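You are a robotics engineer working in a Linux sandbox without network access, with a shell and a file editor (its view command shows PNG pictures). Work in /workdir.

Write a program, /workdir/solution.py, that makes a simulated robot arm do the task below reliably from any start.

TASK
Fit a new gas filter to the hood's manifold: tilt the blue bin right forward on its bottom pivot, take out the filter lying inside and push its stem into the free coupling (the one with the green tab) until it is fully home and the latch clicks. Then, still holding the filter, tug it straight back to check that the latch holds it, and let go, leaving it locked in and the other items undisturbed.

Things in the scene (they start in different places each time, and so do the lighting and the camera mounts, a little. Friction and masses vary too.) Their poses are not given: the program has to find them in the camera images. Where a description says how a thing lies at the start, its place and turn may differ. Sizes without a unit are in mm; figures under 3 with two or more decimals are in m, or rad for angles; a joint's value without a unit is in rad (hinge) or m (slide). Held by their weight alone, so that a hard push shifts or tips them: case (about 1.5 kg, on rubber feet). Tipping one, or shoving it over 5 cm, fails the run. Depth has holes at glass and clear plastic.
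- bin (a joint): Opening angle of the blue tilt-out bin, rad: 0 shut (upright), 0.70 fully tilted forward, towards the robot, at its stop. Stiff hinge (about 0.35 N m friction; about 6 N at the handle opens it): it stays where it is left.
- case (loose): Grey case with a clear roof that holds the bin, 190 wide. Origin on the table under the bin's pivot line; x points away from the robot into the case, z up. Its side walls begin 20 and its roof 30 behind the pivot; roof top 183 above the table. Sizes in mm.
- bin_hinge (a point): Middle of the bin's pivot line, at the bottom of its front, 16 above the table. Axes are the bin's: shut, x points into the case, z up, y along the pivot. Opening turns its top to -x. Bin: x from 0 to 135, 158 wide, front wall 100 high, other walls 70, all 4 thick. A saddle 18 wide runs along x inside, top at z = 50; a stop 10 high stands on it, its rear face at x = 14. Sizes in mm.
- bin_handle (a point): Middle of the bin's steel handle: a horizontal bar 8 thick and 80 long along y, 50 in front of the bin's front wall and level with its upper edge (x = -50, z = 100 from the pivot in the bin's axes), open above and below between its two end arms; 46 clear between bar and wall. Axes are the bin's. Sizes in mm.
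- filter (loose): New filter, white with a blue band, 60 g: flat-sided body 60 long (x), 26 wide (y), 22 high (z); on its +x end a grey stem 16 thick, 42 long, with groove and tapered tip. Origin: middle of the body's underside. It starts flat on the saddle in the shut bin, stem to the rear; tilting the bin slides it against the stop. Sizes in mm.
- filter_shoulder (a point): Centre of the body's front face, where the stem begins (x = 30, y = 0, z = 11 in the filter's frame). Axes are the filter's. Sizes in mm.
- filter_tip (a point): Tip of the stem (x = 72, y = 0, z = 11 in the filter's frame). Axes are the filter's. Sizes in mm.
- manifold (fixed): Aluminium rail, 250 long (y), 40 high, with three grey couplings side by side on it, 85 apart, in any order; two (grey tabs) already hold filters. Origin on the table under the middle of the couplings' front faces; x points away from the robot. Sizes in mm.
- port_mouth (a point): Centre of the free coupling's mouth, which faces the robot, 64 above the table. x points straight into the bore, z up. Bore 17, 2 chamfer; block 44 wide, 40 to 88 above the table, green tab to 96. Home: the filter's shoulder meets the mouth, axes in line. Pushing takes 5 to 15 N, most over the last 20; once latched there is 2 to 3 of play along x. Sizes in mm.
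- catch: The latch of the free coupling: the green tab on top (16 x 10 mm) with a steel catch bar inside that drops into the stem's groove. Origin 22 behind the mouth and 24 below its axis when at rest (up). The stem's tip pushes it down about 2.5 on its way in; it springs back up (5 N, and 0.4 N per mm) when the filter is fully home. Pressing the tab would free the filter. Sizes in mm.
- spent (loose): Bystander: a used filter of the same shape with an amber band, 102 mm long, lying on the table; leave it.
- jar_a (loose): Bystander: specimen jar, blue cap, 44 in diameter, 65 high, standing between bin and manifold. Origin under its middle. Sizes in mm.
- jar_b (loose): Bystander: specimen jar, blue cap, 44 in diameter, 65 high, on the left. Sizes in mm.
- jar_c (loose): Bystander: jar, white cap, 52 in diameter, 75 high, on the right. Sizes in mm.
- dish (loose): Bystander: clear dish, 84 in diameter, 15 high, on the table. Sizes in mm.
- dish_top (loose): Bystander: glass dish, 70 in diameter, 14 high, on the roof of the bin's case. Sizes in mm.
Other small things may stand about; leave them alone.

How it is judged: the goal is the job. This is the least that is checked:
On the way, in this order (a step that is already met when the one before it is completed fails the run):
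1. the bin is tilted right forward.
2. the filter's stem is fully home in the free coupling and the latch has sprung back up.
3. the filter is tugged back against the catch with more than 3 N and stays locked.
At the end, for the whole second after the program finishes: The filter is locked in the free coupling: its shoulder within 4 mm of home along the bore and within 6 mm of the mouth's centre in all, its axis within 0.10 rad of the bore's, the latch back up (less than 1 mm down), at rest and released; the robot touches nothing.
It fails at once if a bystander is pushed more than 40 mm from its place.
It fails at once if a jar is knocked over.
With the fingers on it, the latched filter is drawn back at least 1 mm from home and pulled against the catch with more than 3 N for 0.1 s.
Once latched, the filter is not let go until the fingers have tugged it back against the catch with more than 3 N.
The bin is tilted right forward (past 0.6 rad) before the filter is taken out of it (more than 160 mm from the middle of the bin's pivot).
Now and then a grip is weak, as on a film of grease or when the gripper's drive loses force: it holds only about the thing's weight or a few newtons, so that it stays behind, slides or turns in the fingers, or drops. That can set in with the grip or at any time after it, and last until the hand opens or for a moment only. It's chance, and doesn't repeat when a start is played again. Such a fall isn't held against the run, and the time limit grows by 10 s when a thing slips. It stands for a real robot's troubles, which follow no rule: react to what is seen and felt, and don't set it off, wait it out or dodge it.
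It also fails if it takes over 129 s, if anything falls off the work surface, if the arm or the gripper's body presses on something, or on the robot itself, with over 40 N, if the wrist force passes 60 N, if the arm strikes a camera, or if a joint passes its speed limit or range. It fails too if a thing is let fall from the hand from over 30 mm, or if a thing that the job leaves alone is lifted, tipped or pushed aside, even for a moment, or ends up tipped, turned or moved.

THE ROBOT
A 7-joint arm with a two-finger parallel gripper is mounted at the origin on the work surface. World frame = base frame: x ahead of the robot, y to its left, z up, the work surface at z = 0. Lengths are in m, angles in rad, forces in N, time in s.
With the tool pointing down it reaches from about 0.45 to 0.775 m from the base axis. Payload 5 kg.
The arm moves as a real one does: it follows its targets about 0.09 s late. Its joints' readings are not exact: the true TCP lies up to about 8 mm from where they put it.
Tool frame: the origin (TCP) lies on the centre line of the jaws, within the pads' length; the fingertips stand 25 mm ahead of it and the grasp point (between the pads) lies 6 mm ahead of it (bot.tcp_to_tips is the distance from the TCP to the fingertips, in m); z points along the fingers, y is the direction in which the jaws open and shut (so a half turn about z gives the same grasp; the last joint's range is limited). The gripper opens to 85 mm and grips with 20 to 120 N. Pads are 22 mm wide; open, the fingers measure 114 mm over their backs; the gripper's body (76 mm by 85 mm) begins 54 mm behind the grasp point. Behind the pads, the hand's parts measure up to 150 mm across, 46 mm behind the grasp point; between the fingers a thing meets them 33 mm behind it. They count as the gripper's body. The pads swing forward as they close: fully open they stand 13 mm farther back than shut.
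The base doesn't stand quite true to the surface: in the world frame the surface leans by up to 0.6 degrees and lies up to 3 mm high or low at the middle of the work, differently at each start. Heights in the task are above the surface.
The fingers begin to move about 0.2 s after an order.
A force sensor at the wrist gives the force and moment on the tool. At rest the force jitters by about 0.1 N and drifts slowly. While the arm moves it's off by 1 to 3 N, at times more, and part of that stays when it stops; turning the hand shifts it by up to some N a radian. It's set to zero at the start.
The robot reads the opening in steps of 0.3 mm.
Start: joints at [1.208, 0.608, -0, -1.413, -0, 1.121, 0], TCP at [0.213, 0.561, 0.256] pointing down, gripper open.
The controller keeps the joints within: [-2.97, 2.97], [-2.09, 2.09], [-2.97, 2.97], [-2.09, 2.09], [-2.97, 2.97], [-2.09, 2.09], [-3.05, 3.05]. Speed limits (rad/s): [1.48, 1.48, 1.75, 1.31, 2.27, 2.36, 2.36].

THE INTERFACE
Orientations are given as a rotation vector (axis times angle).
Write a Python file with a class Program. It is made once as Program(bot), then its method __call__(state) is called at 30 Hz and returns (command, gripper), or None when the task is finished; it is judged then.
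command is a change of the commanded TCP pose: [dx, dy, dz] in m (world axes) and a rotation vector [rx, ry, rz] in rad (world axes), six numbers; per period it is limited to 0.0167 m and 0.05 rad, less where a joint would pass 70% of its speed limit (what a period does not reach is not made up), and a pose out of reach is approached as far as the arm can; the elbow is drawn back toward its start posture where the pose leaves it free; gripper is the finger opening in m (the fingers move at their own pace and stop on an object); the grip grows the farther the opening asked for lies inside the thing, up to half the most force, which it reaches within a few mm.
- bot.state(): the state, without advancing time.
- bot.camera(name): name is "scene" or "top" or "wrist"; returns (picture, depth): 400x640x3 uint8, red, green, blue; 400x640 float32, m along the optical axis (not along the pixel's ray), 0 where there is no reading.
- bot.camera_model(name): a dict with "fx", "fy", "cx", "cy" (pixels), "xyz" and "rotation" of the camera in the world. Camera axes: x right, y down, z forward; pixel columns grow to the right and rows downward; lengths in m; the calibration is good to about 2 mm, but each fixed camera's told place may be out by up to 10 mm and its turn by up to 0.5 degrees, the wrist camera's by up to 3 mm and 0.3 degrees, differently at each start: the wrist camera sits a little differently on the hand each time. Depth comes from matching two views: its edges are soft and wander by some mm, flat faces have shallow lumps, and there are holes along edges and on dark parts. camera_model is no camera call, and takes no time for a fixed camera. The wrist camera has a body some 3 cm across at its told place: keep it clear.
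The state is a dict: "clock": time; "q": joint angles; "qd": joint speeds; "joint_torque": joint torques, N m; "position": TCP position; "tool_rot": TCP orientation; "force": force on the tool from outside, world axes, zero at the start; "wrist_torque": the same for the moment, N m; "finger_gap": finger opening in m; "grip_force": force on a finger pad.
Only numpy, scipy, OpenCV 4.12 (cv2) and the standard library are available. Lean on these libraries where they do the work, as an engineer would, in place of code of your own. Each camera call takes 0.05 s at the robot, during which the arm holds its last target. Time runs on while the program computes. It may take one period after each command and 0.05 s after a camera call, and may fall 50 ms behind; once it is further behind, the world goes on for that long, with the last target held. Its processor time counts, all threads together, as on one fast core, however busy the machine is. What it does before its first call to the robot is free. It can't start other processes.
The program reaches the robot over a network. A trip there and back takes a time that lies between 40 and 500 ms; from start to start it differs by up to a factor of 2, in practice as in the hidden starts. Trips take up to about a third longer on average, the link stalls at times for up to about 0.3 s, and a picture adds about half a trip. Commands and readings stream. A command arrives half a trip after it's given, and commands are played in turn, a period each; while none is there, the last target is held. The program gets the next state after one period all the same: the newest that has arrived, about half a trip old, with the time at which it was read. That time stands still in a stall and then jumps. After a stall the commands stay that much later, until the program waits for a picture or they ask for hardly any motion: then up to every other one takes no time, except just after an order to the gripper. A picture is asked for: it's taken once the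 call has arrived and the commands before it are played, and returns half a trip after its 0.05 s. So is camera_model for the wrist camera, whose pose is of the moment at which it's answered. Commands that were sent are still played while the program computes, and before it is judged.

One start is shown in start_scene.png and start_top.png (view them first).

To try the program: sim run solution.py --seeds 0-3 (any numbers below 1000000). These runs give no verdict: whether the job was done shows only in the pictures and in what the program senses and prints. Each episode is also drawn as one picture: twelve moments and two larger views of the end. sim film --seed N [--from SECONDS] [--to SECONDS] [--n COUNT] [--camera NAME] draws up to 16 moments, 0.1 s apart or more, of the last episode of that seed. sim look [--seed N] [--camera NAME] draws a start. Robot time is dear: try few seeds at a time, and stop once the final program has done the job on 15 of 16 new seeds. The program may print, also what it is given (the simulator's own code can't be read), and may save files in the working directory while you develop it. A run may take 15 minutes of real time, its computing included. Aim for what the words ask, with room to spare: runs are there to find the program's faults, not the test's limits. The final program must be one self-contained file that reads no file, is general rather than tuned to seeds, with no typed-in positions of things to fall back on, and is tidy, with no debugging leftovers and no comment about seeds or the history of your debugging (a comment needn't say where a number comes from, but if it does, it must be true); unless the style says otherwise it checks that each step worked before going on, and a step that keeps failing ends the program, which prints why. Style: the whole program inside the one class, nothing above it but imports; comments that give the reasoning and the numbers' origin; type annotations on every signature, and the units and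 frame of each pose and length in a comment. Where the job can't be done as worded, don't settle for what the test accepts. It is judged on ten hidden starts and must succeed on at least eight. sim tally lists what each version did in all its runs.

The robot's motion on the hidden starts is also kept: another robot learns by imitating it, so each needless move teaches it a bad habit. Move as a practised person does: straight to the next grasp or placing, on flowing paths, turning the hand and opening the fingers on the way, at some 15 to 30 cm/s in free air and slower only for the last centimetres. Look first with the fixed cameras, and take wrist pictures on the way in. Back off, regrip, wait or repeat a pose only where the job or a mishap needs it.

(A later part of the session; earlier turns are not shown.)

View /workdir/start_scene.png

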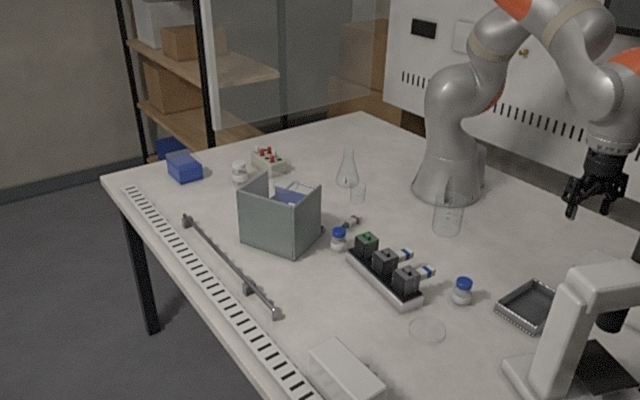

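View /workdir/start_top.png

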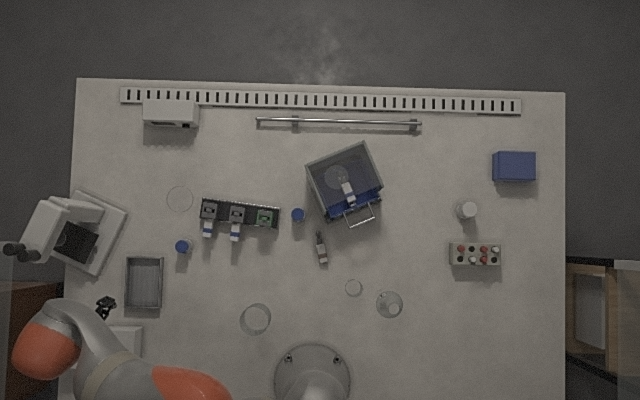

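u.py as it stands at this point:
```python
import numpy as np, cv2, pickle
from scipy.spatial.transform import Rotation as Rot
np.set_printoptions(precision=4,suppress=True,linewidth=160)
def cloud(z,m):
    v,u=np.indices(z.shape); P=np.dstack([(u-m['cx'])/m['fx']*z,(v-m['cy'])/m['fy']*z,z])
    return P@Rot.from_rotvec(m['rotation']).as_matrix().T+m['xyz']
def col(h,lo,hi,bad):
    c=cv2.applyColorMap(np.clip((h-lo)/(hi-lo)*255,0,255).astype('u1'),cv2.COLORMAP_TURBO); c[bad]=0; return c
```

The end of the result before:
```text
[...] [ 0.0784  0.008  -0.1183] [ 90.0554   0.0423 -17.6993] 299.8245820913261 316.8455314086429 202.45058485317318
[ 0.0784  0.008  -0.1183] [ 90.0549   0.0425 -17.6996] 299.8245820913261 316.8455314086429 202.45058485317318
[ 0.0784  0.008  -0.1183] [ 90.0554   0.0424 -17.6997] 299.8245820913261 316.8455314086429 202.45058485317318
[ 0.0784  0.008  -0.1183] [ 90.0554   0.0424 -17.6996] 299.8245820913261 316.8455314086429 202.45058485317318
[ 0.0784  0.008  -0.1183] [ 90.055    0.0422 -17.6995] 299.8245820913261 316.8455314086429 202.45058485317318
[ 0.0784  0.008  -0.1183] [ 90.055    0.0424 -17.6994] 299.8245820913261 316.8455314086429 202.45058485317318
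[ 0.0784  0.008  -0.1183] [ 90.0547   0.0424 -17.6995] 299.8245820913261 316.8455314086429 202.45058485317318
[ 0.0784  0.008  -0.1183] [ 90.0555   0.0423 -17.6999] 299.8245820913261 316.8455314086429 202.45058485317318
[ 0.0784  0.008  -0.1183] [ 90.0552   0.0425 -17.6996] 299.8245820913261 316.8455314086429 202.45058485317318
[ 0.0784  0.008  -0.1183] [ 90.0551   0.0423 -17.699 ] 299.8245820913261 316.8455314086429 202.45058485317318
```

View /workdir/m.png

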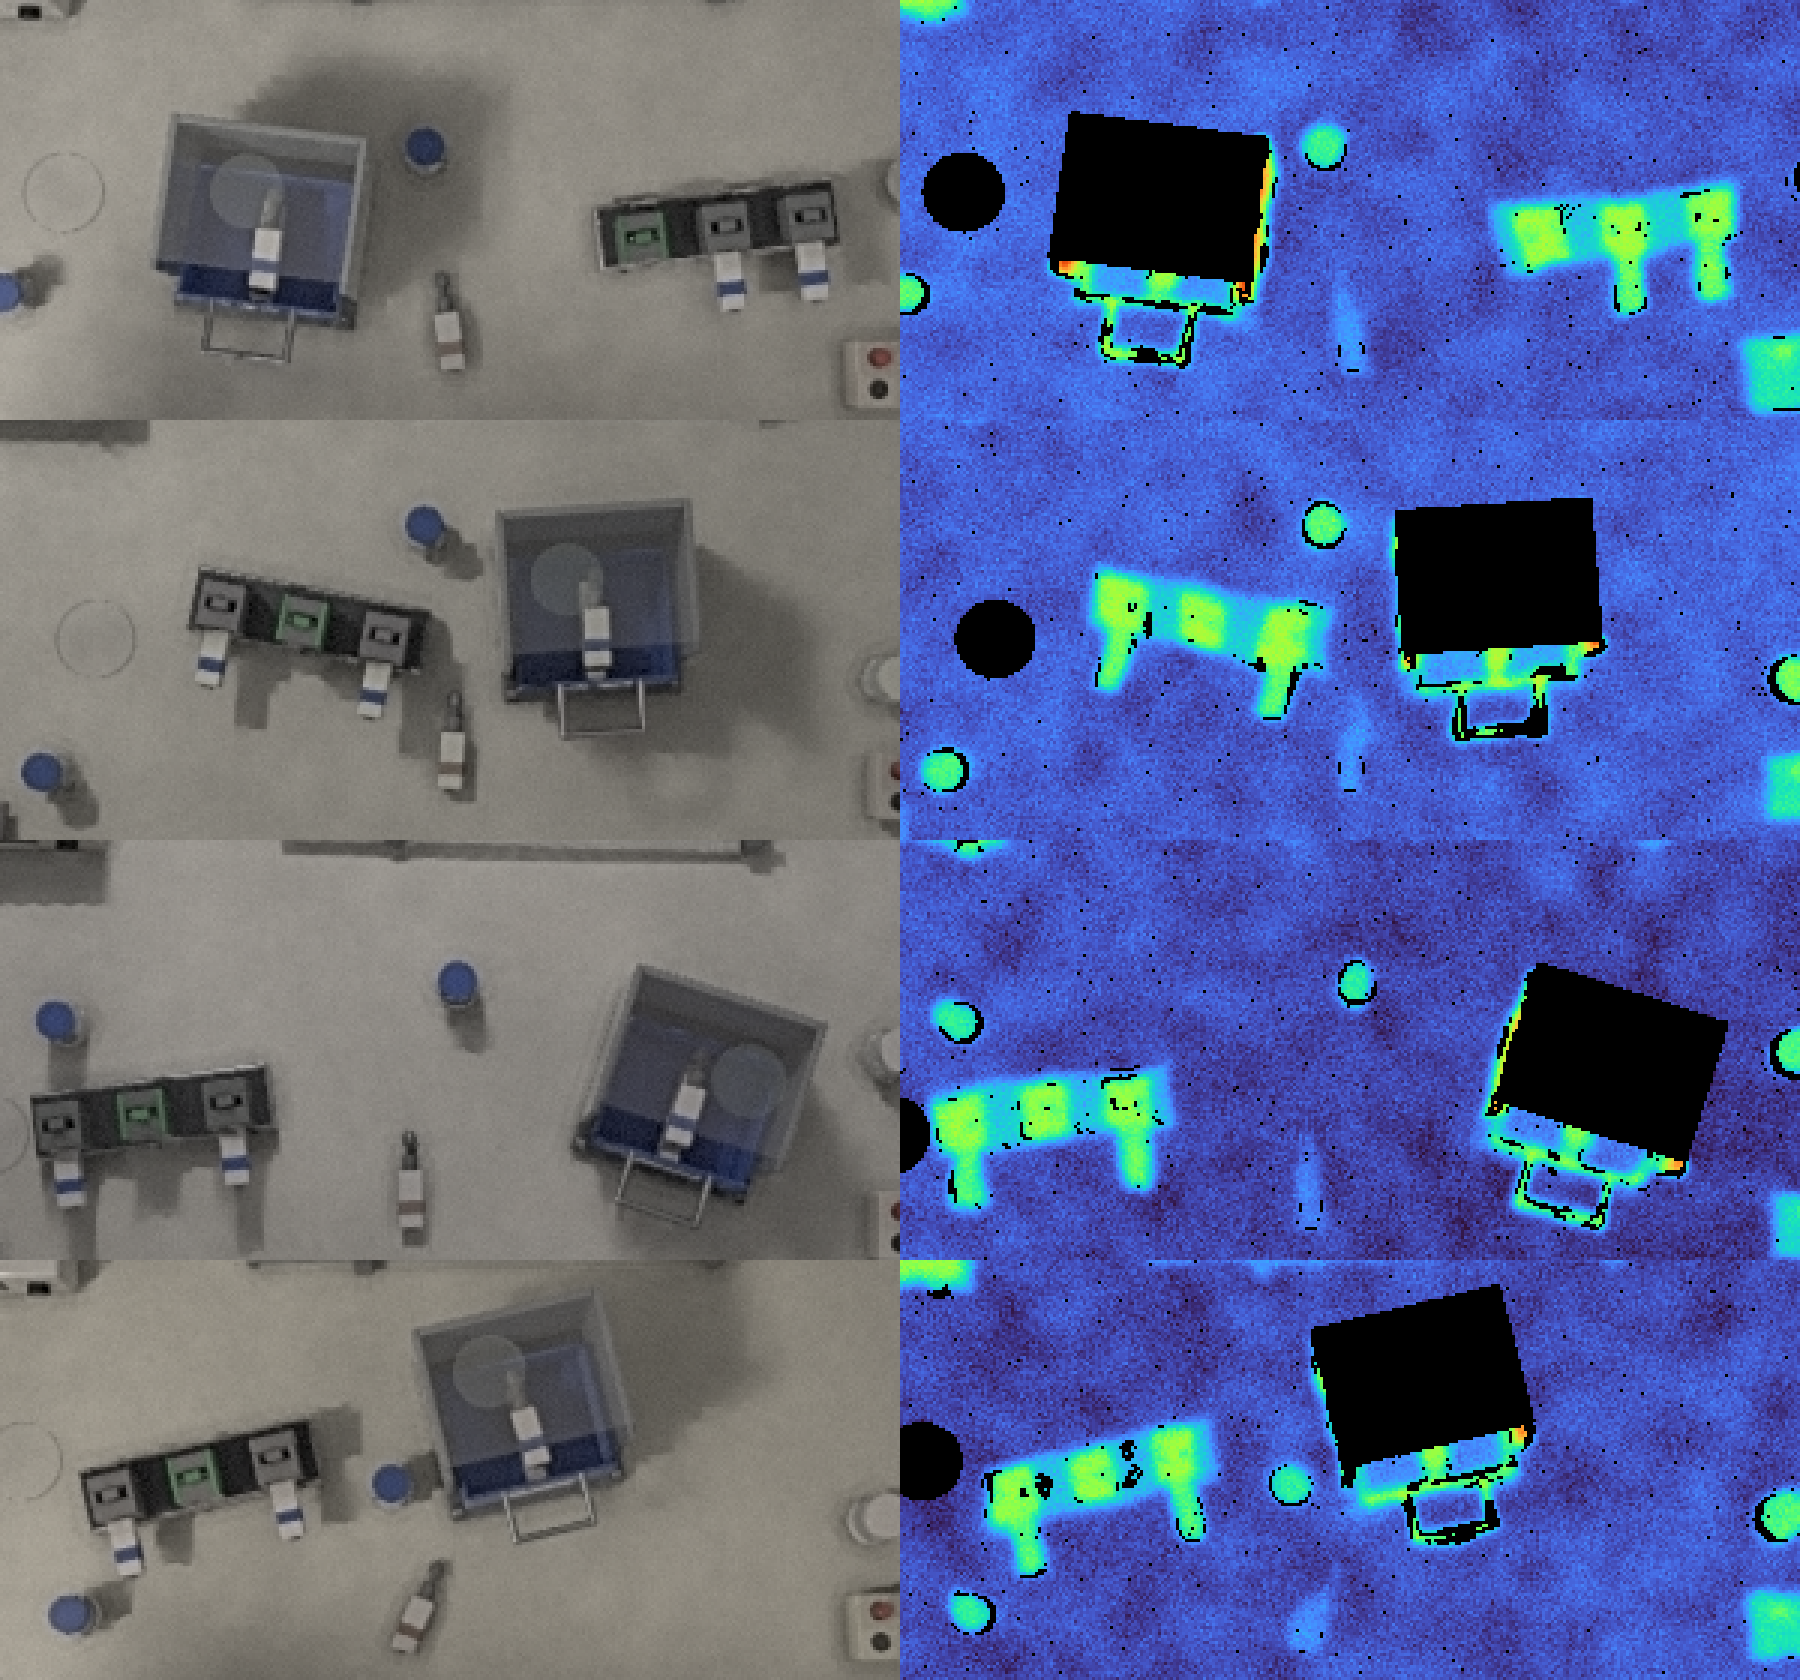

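```bash
cd /workdir; cat > t1.py <<'E'
from u import *
for k in range(12):
    d=pickle.load(open(f'data/g{k}.pkl','rb')); im,z=d['top']; m=d['top_m']; P=cloud(z,m)
    rays=cloud(np.ones_like(z),m)-m['xyz']
    ok=(z>0)&(abs(P[...,2])<.03)&(P[...,0]>.3)&(P[...,0]<.75)&(abs(P[...,1])<.55)
    Q=P[ok]
    for t in(.03,.01,.006):
        A=np.c_[Q[:,:2]-[.55,0],np.ones(len(Q))]; c=np.linalg.lstsq(A,Q[:,2],rcond=None)[0]; Q=Q[abs(A@c-Q[:,2])<t]
    hole=cv2.morphologyEx((z==0).astype('u1'),cv2.MORPH_OPEN,np.ones((7,7)))
    n,lab,st,ce=cv2.connectedComponentsWithStats(hole)
    f=im.astype(float); blue=(f[...,2]>1.15*f[...,0])
    s=''
    for i in range(1,n):
        if st[i,4]<1500: continue
        r=rays[lab==i]; p=(m['xyz']+r*((.183+c[2]-m['xyz'][2])/r[:,2:]))[:,:2]
        (cx,cy),(w,h),a=cv2.minAreaRect(p.astype('f4'))
        if w>h: w,h,a=h,w,a+90
        a=np.radians((a+90)%180-90); fr=np.array([cx,cy])-(w/2+.03)*np.array([np.cos(a),np.sin(a)])
        s+=f'roof {w:.3f} {h:.3f} piv {fr} R {np.hypot(*fr):.3f} yaw {np.degrees(a):.0f} rel {np.degrees(a-np.arctan2(fr[1],fr[0])):.0f} blue {blue[lab==i].mean():.2f}|'
    g=(f[...,1]>1.2*f[...,0])&(f[...,1]>1.15*f[...,2])&(P[...,2]>.05)&(z>0)&(f[...,1]>40)
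    print(k,c,s,g.sum(),np.median(P[g],0),P[g].std(0))
E
python3 t1.py
```

```text
0 [-0.002   0.0078  0.0039] roof 0.141 0.193 piv [0.4958 0.1798] R 0.527 yaw -7 rel -27 blue 0.20|roof 0.044 0.365 piv [ 0.204  -0.9209] R 0.943 yaw 87 rel 164 blue 0.00| 39 [ 0.5634 -0.2143  0.0785] [0.0063 0.0151 0.0137]
1 [-0.0124  0.0073 -0.0095] roof 0.140 0.193 piv [ 0.5068 -0.1841] R 0.539 yaw 3 rel 23 blue 0.32|roof 0.048 0.384 piv [ 0.1865 -0.9123] R 0.931 yaw 86 rel 165 blue 0.00|roof 0.043 0.350 piv [0.2036 0.9516] R 0.973 yaw -88 rel -166 blue 0.00| 27 [0.5762 0.3035 0.0704] [0.0056 0.016  0.0079]
2 [0.003  0.0082 0.0052] roof 0.140 0.188 piv [0.5469 0.2836] R 0.616 yaw 2 rel -26 blue 0.12|roof 0.069 0.359 piv [ 0.2148 -0.9472] R 0.971 yaw 88 rel 165 blue 0.00| 18 [ 0.6232 -0.0076  0.0846] [0.0059 0.014  0.009 ]
3 [ 0.0055 -0.0017  0.0039] roof 0.140 0.192 piv [ 0.5147 -0.1404] R 0.534 yaw 5 rel 20 blue 0.23|roof 0.068 0.408 piv [0.1788 0.9312] R 0.948 yaw -86 rel -165 blue 0.00| 53 [0.5758 0.1607 0.0752] [0.008  0.0171 0.0127]
4 [-0.009  -0.0006 -0.0004] roof 0.140 0.193 piv [0.5597 0.172 ] R 0.586 yaw -7 rel -24 blue 0.42|roof 0.057 0.378 piv [0.1952 0.9384] R 0.958 yaw -86 rel -165 blue 0.00| 21 [ 0.6101 -0.1273  0.0677] [0.0088 0.0168 0.0109]
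5 [-0.0036  0.0088  0.0009] roof 0.140 0.191 piv [ 0.4613 -0.1405] R 0.482 yaw -4 rel 13 blue 0.31|roof 0.054 0.384 piv [ 0.1865 -0.9243] R 0.943 yaw 86 rel 165 blue 0.00| 46 [0.603  0.0857 0.0796] [0.0076 0.0132 0.0101]
6 [-0.0051 -0.0049  0.0039] roof 0.151 0.267 piv [0.4372 0.2739] R 0.516 yaw 5 rel -27 blue 0.03|roof 0.051 0.353 piv [ 0.2143 -0.9499] R 0.974 yaw 89 rel 166 blue 0.00| 4 [ 0.6405 -0.1604  0.0819] [0.0014 0.0014 0.0035]
7 [ 0.0098  0.0076 -0.0041] roof 0.141 0.195 piv [ 0.4768 -0.2078] R 0.520 yaw -16 rel 7 blue 0.27|roof 0.052 0.391 piv [0.1842 0.9244] R 0.943 yaw -84 rel -163 blue 0.00| 59 [0.5137 0.3154 0.0775] [0.0074 0.0163 0.0095]
8 [-0.0052 -0.001   0.001 ] roof 0.170 0.241 piv [0.5121 0.2587] R 0.574 yaw 10 rel -17 blue 0.21|roof 0.072 0.353 piv [ 0.2093 -0.9659] R 0.988 yaw 89 rel 167 blue 0.00| 53 [ 0.5331 -0.2906  0.08  ] [0.0069 0.0165 0.0126]
9 [-0.0054 -0.0044 -0.0013] roof 0.141 0.192 piv [ 0.5823 -0.0953] R 0.590 yaw 12 rel 21 blue 0.10|roof 0.052 0.390 piv [ 0.1974 -0.9259] R 0.947 yaw 85 rel 163 blue 0.00|roof 0.042 0.344 piv [0.2294 0.934 ] R 0.962 yaw -89 rel -165 blue 0.00| 46 [0.6049 0.2619 0.0729] [0.007  0.0173 0.0129]
10 [-0.0076  0.0095  0.0002] roof 0.140 0.199 piv [0.5334 0.2403] R 0.585 yaw 5 rel -19 blue 0.23|roof 0.074 0.372 piv [ 0.1989 -0.9584] R 0.979 yaw 90 rel 168 blue 0.00| 2 [ 0.6172 -0.254   0.0756] [0.0045 0.0071 0.0035]
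11 [-0.0005 -0.005  -0.0044] roof 0.140 0.202 piv [0.5152 0.2586] R 0.576 yaw -17 rel -44 blue 0.32|roof 0.068 0.362 piv [0.1884 0.9471] R 0.966 yaw -87 rel -166 blue 0.00| 36 [ 0.4828 -0.0248  0.0701] [0.0056 0.014  0.0107]
```

```bash
cd /workdir; cat > ex1.py <<'E'
import numpy as np, cv2, pickle, os
from scipy.spatial.transform import Rotation as Rot, Slerp
def pose(p=(0,0,0),r=(0,0,0)):
    T=np.eye(4); T[:3,:3]=Rot.from_rotvec(r).as_matrix(); T[:3,3]=p; return T
DOWN=pose(r=(np.pi,0,0))
class Program:
    def __init__(s,bot):
        s.bot=bot; s.st=bot.state(); s.cmd=pose(s.st['position'],s.st['tool_rot']); s.g=.085; s.log=[]; s.pics=[]; s.gen=s.job()
    def __call__(s,st):
        s.st=st; s.log.append((st,s.cmd.copy()))
        try: return next(s.gen)
        except StopIteration:
            pickle.dump((s.log,s.pics),open('data/ex1.pkl','wb')); return None
    def step(s,T):
        d=np.r_[T[:3,3]-s.cmd[:3,3],Rot.from_matrix(T[:3,:3]@s.cmd[:3,:3].T).as_rotvec()]; s.cmd=T; return d,s.g
    def move(s,T,t):
        A=s.cmd; n=int(t*30); r=Rot.from_matrix(T[:3,:3]@A[:3,:3].T).as_rotvec()
        for i in range(1,n+1):
            u=i/n; u=u**3*(10-15*u+6*u*u); B=pose(r=r*u)@A; B[:3,3]=A[:3,3]+u*(T[:3,3]-A[:3,3]); yield s.step(B)
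    def pic(s):
        im,z=s.bot.camera('wrist'); st=s.bot.state(); m=s.bot.camera_model('wrist'); s.pics.append((im,z,m,st,s.bot.state(),s.cmd.copy()))
    def job(s):
        case=pose((.4958,.1798,0),(0,0,np.radians(-7)))
        yield from s.move(case@pose((-.05,0,.22),(0,0,np.pi/2))@DOWN,3); s.pic()
        s.g=.04
        yield from s.move(case@pose((-.05,0,.18),(0,0,np.pi/2))@DOWN,1); s.pic()
        yield from s.move(case@pose((-.03,0,.24))@DOWN,2); s.pic()
        yield from s.move(case@pose((-.03,0,.24),(0,-.26,0))@DOWN,1); s.pic()
        port=pose((.5414,-.2163,.064),(0,0,np.radians(6)))
        yield from s.move(port@pose((-.06,0,.18),(0,0,0))@DOWN,3); s.pic()
        yield from s.move(port@pose((-.07,0,.07),(0,-.2,0))@DOWN,1.5); s.pic()
        yield from s.move(port@pose((-.09,0,.04),(0,.2,0))@DOWN,1.5); s.pic()
        yield from s.move(port@pose((-.09,0,.012),(0,.42,0))@DOWN,1.5); s.pic()
        s.g=.008
        for i in range(30): yield s.step(s.cmd)
        s.pic()
E
sim run ex1.py --seeds 0; python3 -c "
from u import *
log,pics=pickle.load(open('data/ex1.pkl','rb'))
o=[]
for im,z,m,s,s2,c in pics:
    R=Rot.from_rotvec(s2['tool_rot'])
    print(s['clock'],s2['clock'],(s['position']-c[:3,3])*1e3,(s2['position']-c[:3,3])*1e3,(R*Rot.from_matrix(c[:3,:3]).inv()).as_rotvec(),R.inv().apply(m['xyz']-s2['position']),s['q'],s['force'])
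    P=cloud(z,m); o.append(np.hstack([im[...,::-1],col(P[...,2],-.01,.15,z==0)]))
cv2.imwrite('m.png',np.vstack(o[:4]));cv2.imwrite('m2.png',np.vstack(o[4:]))
"
```

View /workdir/m.png

View /workdir/m2.png

```text
seed 0: ran (23.23 s)
  peaks (forces smoothed over 0.04 s; joint_speed as a share of its limit): {'wrist_N': 0.91, 'joint_speed': 0.57}
seed 0 drawn, picture: /workdir/pics/film_13_0.png
1 run
3.35 3.5917 [ 0.0095 -0.0318 -0.0008] [ 0.0009 -0.0031 -0.001 ] [-0. -0.  0.] [ 0.0784  0.008  -0.1183] [ 0.4441  0.4189 -0.0617 -1.8257  0.032   0.898  -1.0808] [-0.5174 -0.058  -0.126 ]
5.0583 5.3083 [ 0.0031 -0.0293  0.0006] [-0.0016 -0.0013 -0.0011] [-0. -0.  0.] [ 0.0784  0.008  -0.1183] [ 0.4299  0.4838 -0.0442 -1.8539  0.0285  0.8045 -1.0776] [-0.7887  0.1662 -0.4861]
7.75 8.0 [ 0.0145 -0.0289  0.0017] [-0.0002 -0.0008  0.0007] [0. 0. 0.] [ 0.0784  0.008  -0.1183] [ 0.5964  0.4366 -0.2835 -1.7556  0.1439  0.9697  0.3786] [ 1.9722 -1.5733 -0.4211]
9.45 9.725 [ 0.0073 -0.0433  0.0092] [ 0.0003 -0.0047 -0.0024] [-0.  0. -0.] [ 0.0784  0.008  -0.1183] [ 0.6991  0.3289 -0.2935 -1.9411 -0.068   0.6638  0.6021] [ 1.6803 -1.9337  0.5162]
13.1667 13.4333 [-0.0113 -0.0196 -0.004 ] [-0.0006 -0.0018 -0.0033] [-0.  0.  0.] [ 0.0784  0.008  -0.1183] [-0.2965  0.4835 -0.182  -1.6593  0.0996  1.0079 -0.616 ] [ 1.7803 -1.4614  0.0659]
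15.3833 15.6333 [-0.0093 -0.0077  0.0003] [-0.009  -0.0142 -0.0033] [-0.  0. -0.] [ 0.0784  0.008  -0.1183] [-0.5017  0.5665 -0.0007 -1.8968  0.2289  0.5247 -0.7965] [ 1.4789 -1.7381  0.4604]
17.6167 17.9 [-0.0075 -0.0234 -0.0054] [-0.0006 -0.0028 -0.0024] [-0.  0.  0.] [ 0.0784  0.008  -0.1183] [-0.311   0.7462 -0.1376 -1.6652 -0.0083  0.9085 -0.5195] [ 1.2956 -2.0235 -0.9063]
19.8333 20.0917 [-0.0062 -0.01   -0.0067] [-0.0006 -0.0027 -0.0014] [-0.  0.  0.] [ 0.0784  0.008  -0.1183] [-0.272   0.9095 -0.1381 -1.4883 -0.0904  1.1249 -0.428 ] [ 1.4055 -1.192  -0.5671]
21.5417 21.8167 [-0.0011 -0.0108  0.0021] [ 0.0005 -0.0039 -0.0007] [-0.  0.  0.] [ 0.0784  0.008  -0.1183] [-0.282   0.9085 -0.1228 -1.4883 -0.1031  1.1258 -0.4187] [ 1.4983 -1.1637 -0.646 ]
```

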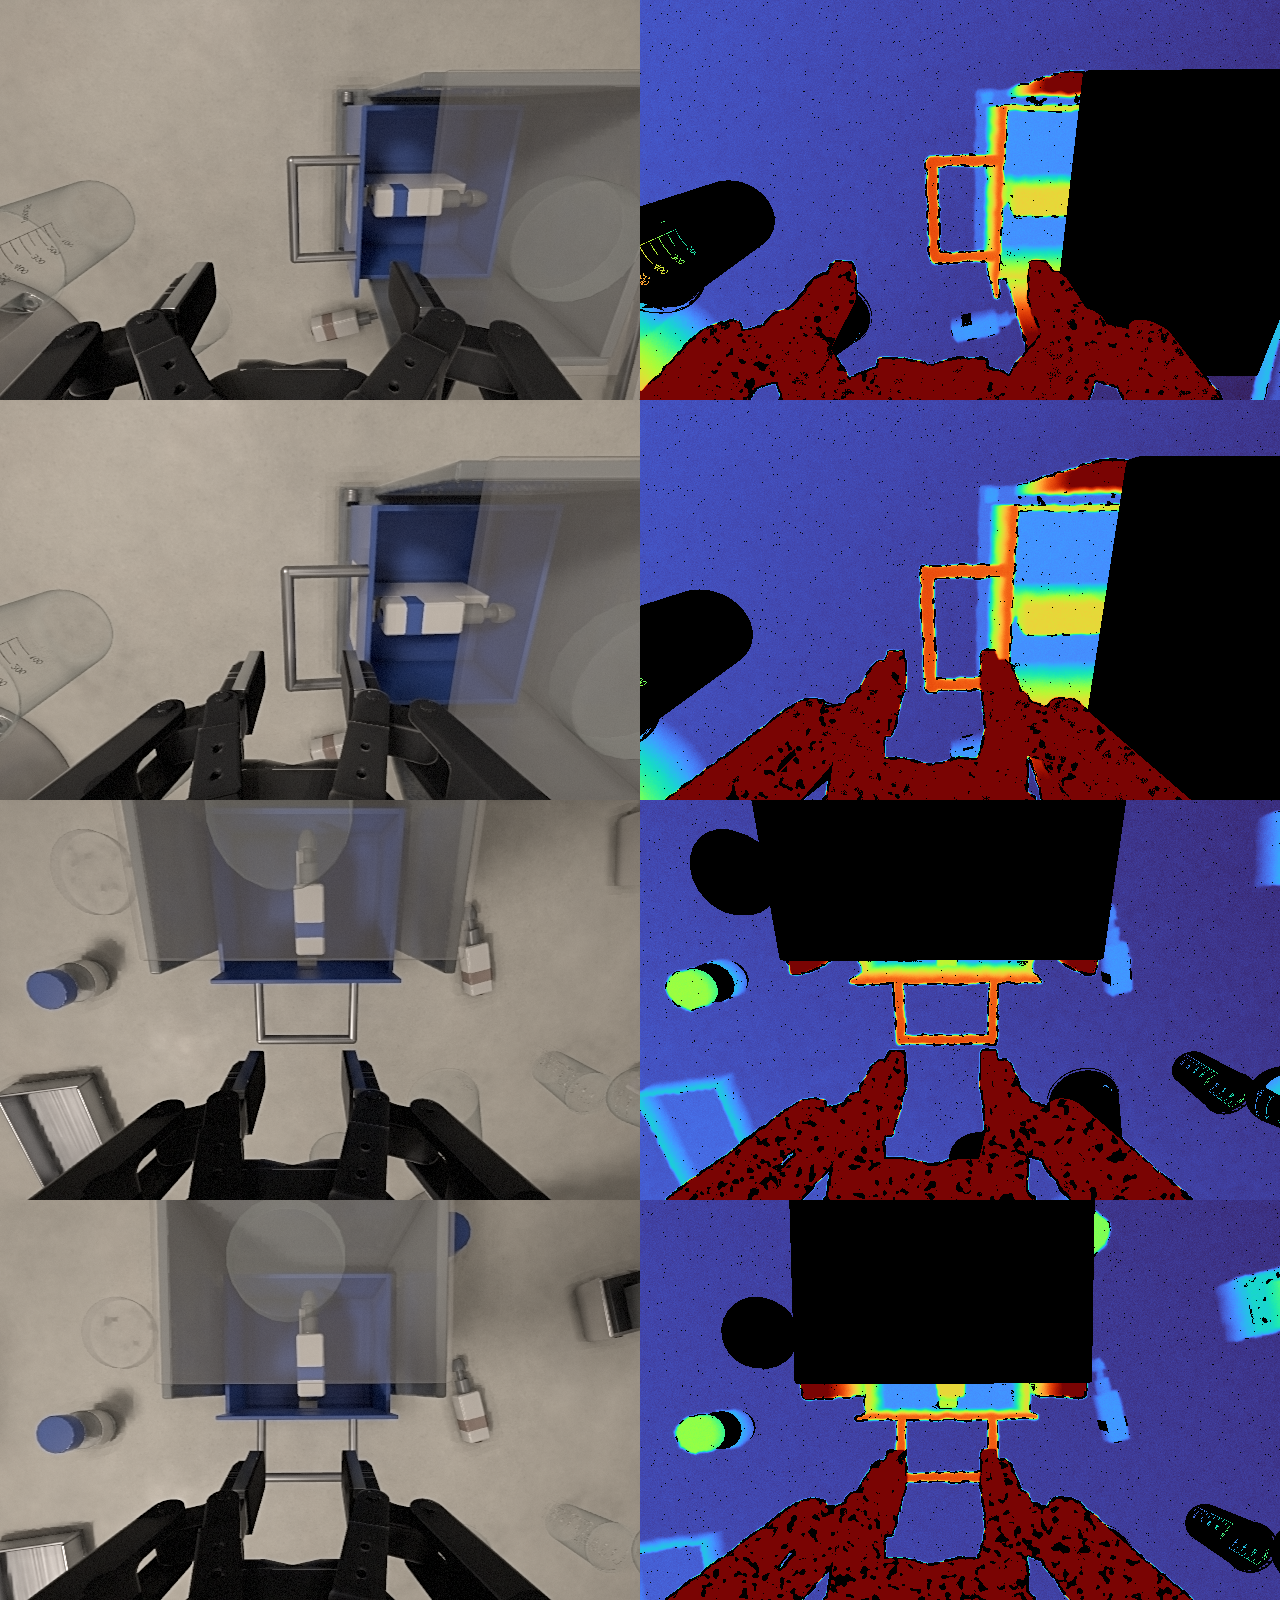

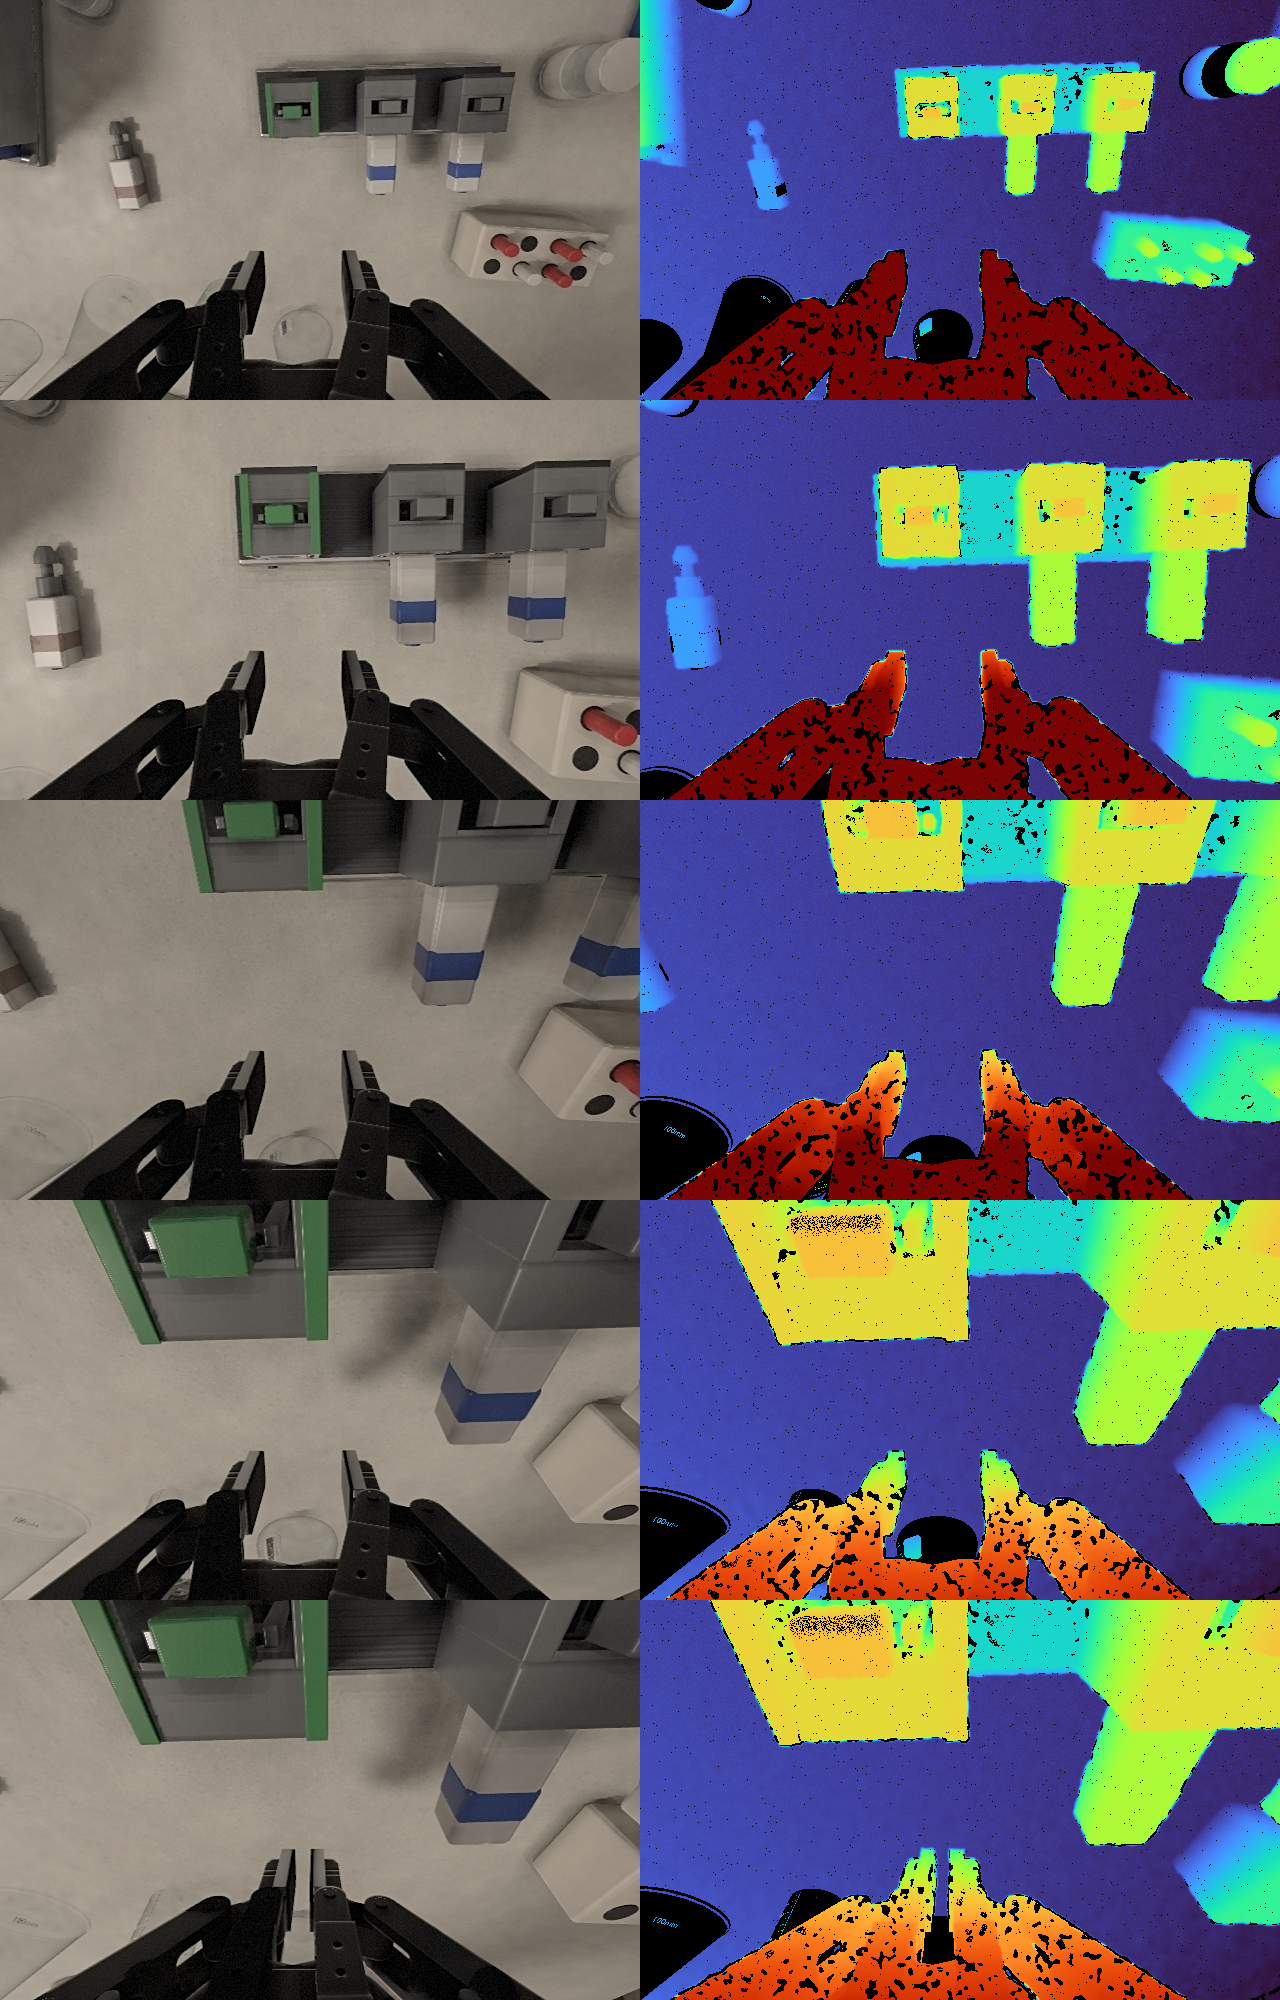

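```bash
cd /workdir; cat >> u.py <<'E'
def pose(p=(0,0,0),r=(0,0,0)):
    T=np.eye(4); T[:3,:3]=Rot.from_rotvec(r).as_matrix(); T[:3,3]=p; return T
def ap(T,P): return P@T[:3,:3].T+T[:3,3]
inv=np.linalg.inv
def table(P,z):
    Q=P[(z>0)&(abs(P[...,2])<.015)][::7]
    for t in(.006,.003,.002,.002):
        A=np.c_[Q[:,:2],np.ones(len(Q))]; c=np.linalg.lstsq(A,Q[:,2],rcond=None)[0]; r=A@c-Q[:,2]; Q=Q[abs(r)<t]
    return c,r.std()
def ortho(img,m,T,xr,yr,res):
    xs=np.arange(xr[1],xr[0],-res); ys=np.arange(yr[1],yr[0],-res)
    X,Y=np.meshgrid(xs,ys,indexing='ij'); C=ap(inv(pose(m['xyz'],m['rotation']))@T,np.dstack([X,Y,0*X]))
    return cv2.remap(img,(C[...,0]/C[...,2]*m['fx']+m['cx']).astype('f4'),(C[...,1]/C[...,2]*m['fy']+m['cy']).astype('f4'),cv2.INTER_CUBIC if img.ndim==3 else cv2.INTER_NEAREST)
def grid(o,res,step=.01):
    o=o.copy(); k=int(round(step/res)); o[::k,::4]=(0,255,255); o[::4,::k]=(0,255,255); return o
E
cat > t2.py <<'E'
from u import *
log,pics=pickle.load(open('data/ex1.pkl','rb'))
o=[]
for k,(im,z,m,s,s2,c) in enumerate(pics):
    P=cloud(z,m); cf,sd=table(P,z); print(k,cf,cf@[*c[:2,3],1],sd)
    H=P[...,2]-(P[...,0]*cf[0]+P[...,1]*cf[1]+cf[2])
    if k in (4,5,6,7):
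        p=np.array([.5414,-.2163]); T=pose((*p,.088+cf@[*p,1]),(0,0,np.radians(6)))
        a=ortho(im[...,::-1].copy(),m,T,(-.02,.06),(-.04,.03),.0002); h=ortho(H.astype('f4'),m,T,(-.02,.06),(-.04,.03),.0002)
        o.append(np.vstack([grid(a,.0002),col(h,.083,.098,h>.12)]))
cv2.imwrite('m.png',np.hstack(o))
im,z,m,s,s2,c=pics[5]
a=cv2.resize(im[130:260,0:130,::-1],None,fx=5,fy=5,interpolation=cv2.INTER_CUBIC)
b=cv2.resize(im[130:260,350:480,::-1],None,fx=5,fy=5,interpolation=cv2.INTER_CUBIC)
c=cv2.resize(pics[1][0][140:280,330:530,::-1],(930,650),interpolation=cv2.INTER_CUBIC)
cv2.imwrite('m2.png',np.hstack([a,b,c]))
E
python3 t2.py
```

View /workdir/m.png

View /workdir/m2.png

```text
0 [-0.0107  0.006   0.0044] 0.0007985005414143645 0.0007461394566355615
1 [-0.0106  0.0062  0.0042] 0.0006324282958338162 0.0007215731798801639
2 [-0.0069  0.0087  0.0022] 0.0005717029728143561 0.0007489949847971745
3 [-0.0039  0.0054  0.0009] 6.34723073289499e-05 0.0007586663264004473
4 [-0.0056  0.0141  0.0039] -0.0019370318081320722 0.0007599850685596393
5 [-0.0039  0.0128  0.003 ] -0.0017281102496393345 0.0006861218730075722
6 [-0.0069  0.0163  0.0057] -0.0011040687758592186 0.0006316580989569162
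7 [-0.0066  0.0184  0.0062] -0.0009072857621472679 0.0005713277060409013
8 [-0.0055  0.0186  0.0058] -0.0008293891879259385 0.000569432684791186
```

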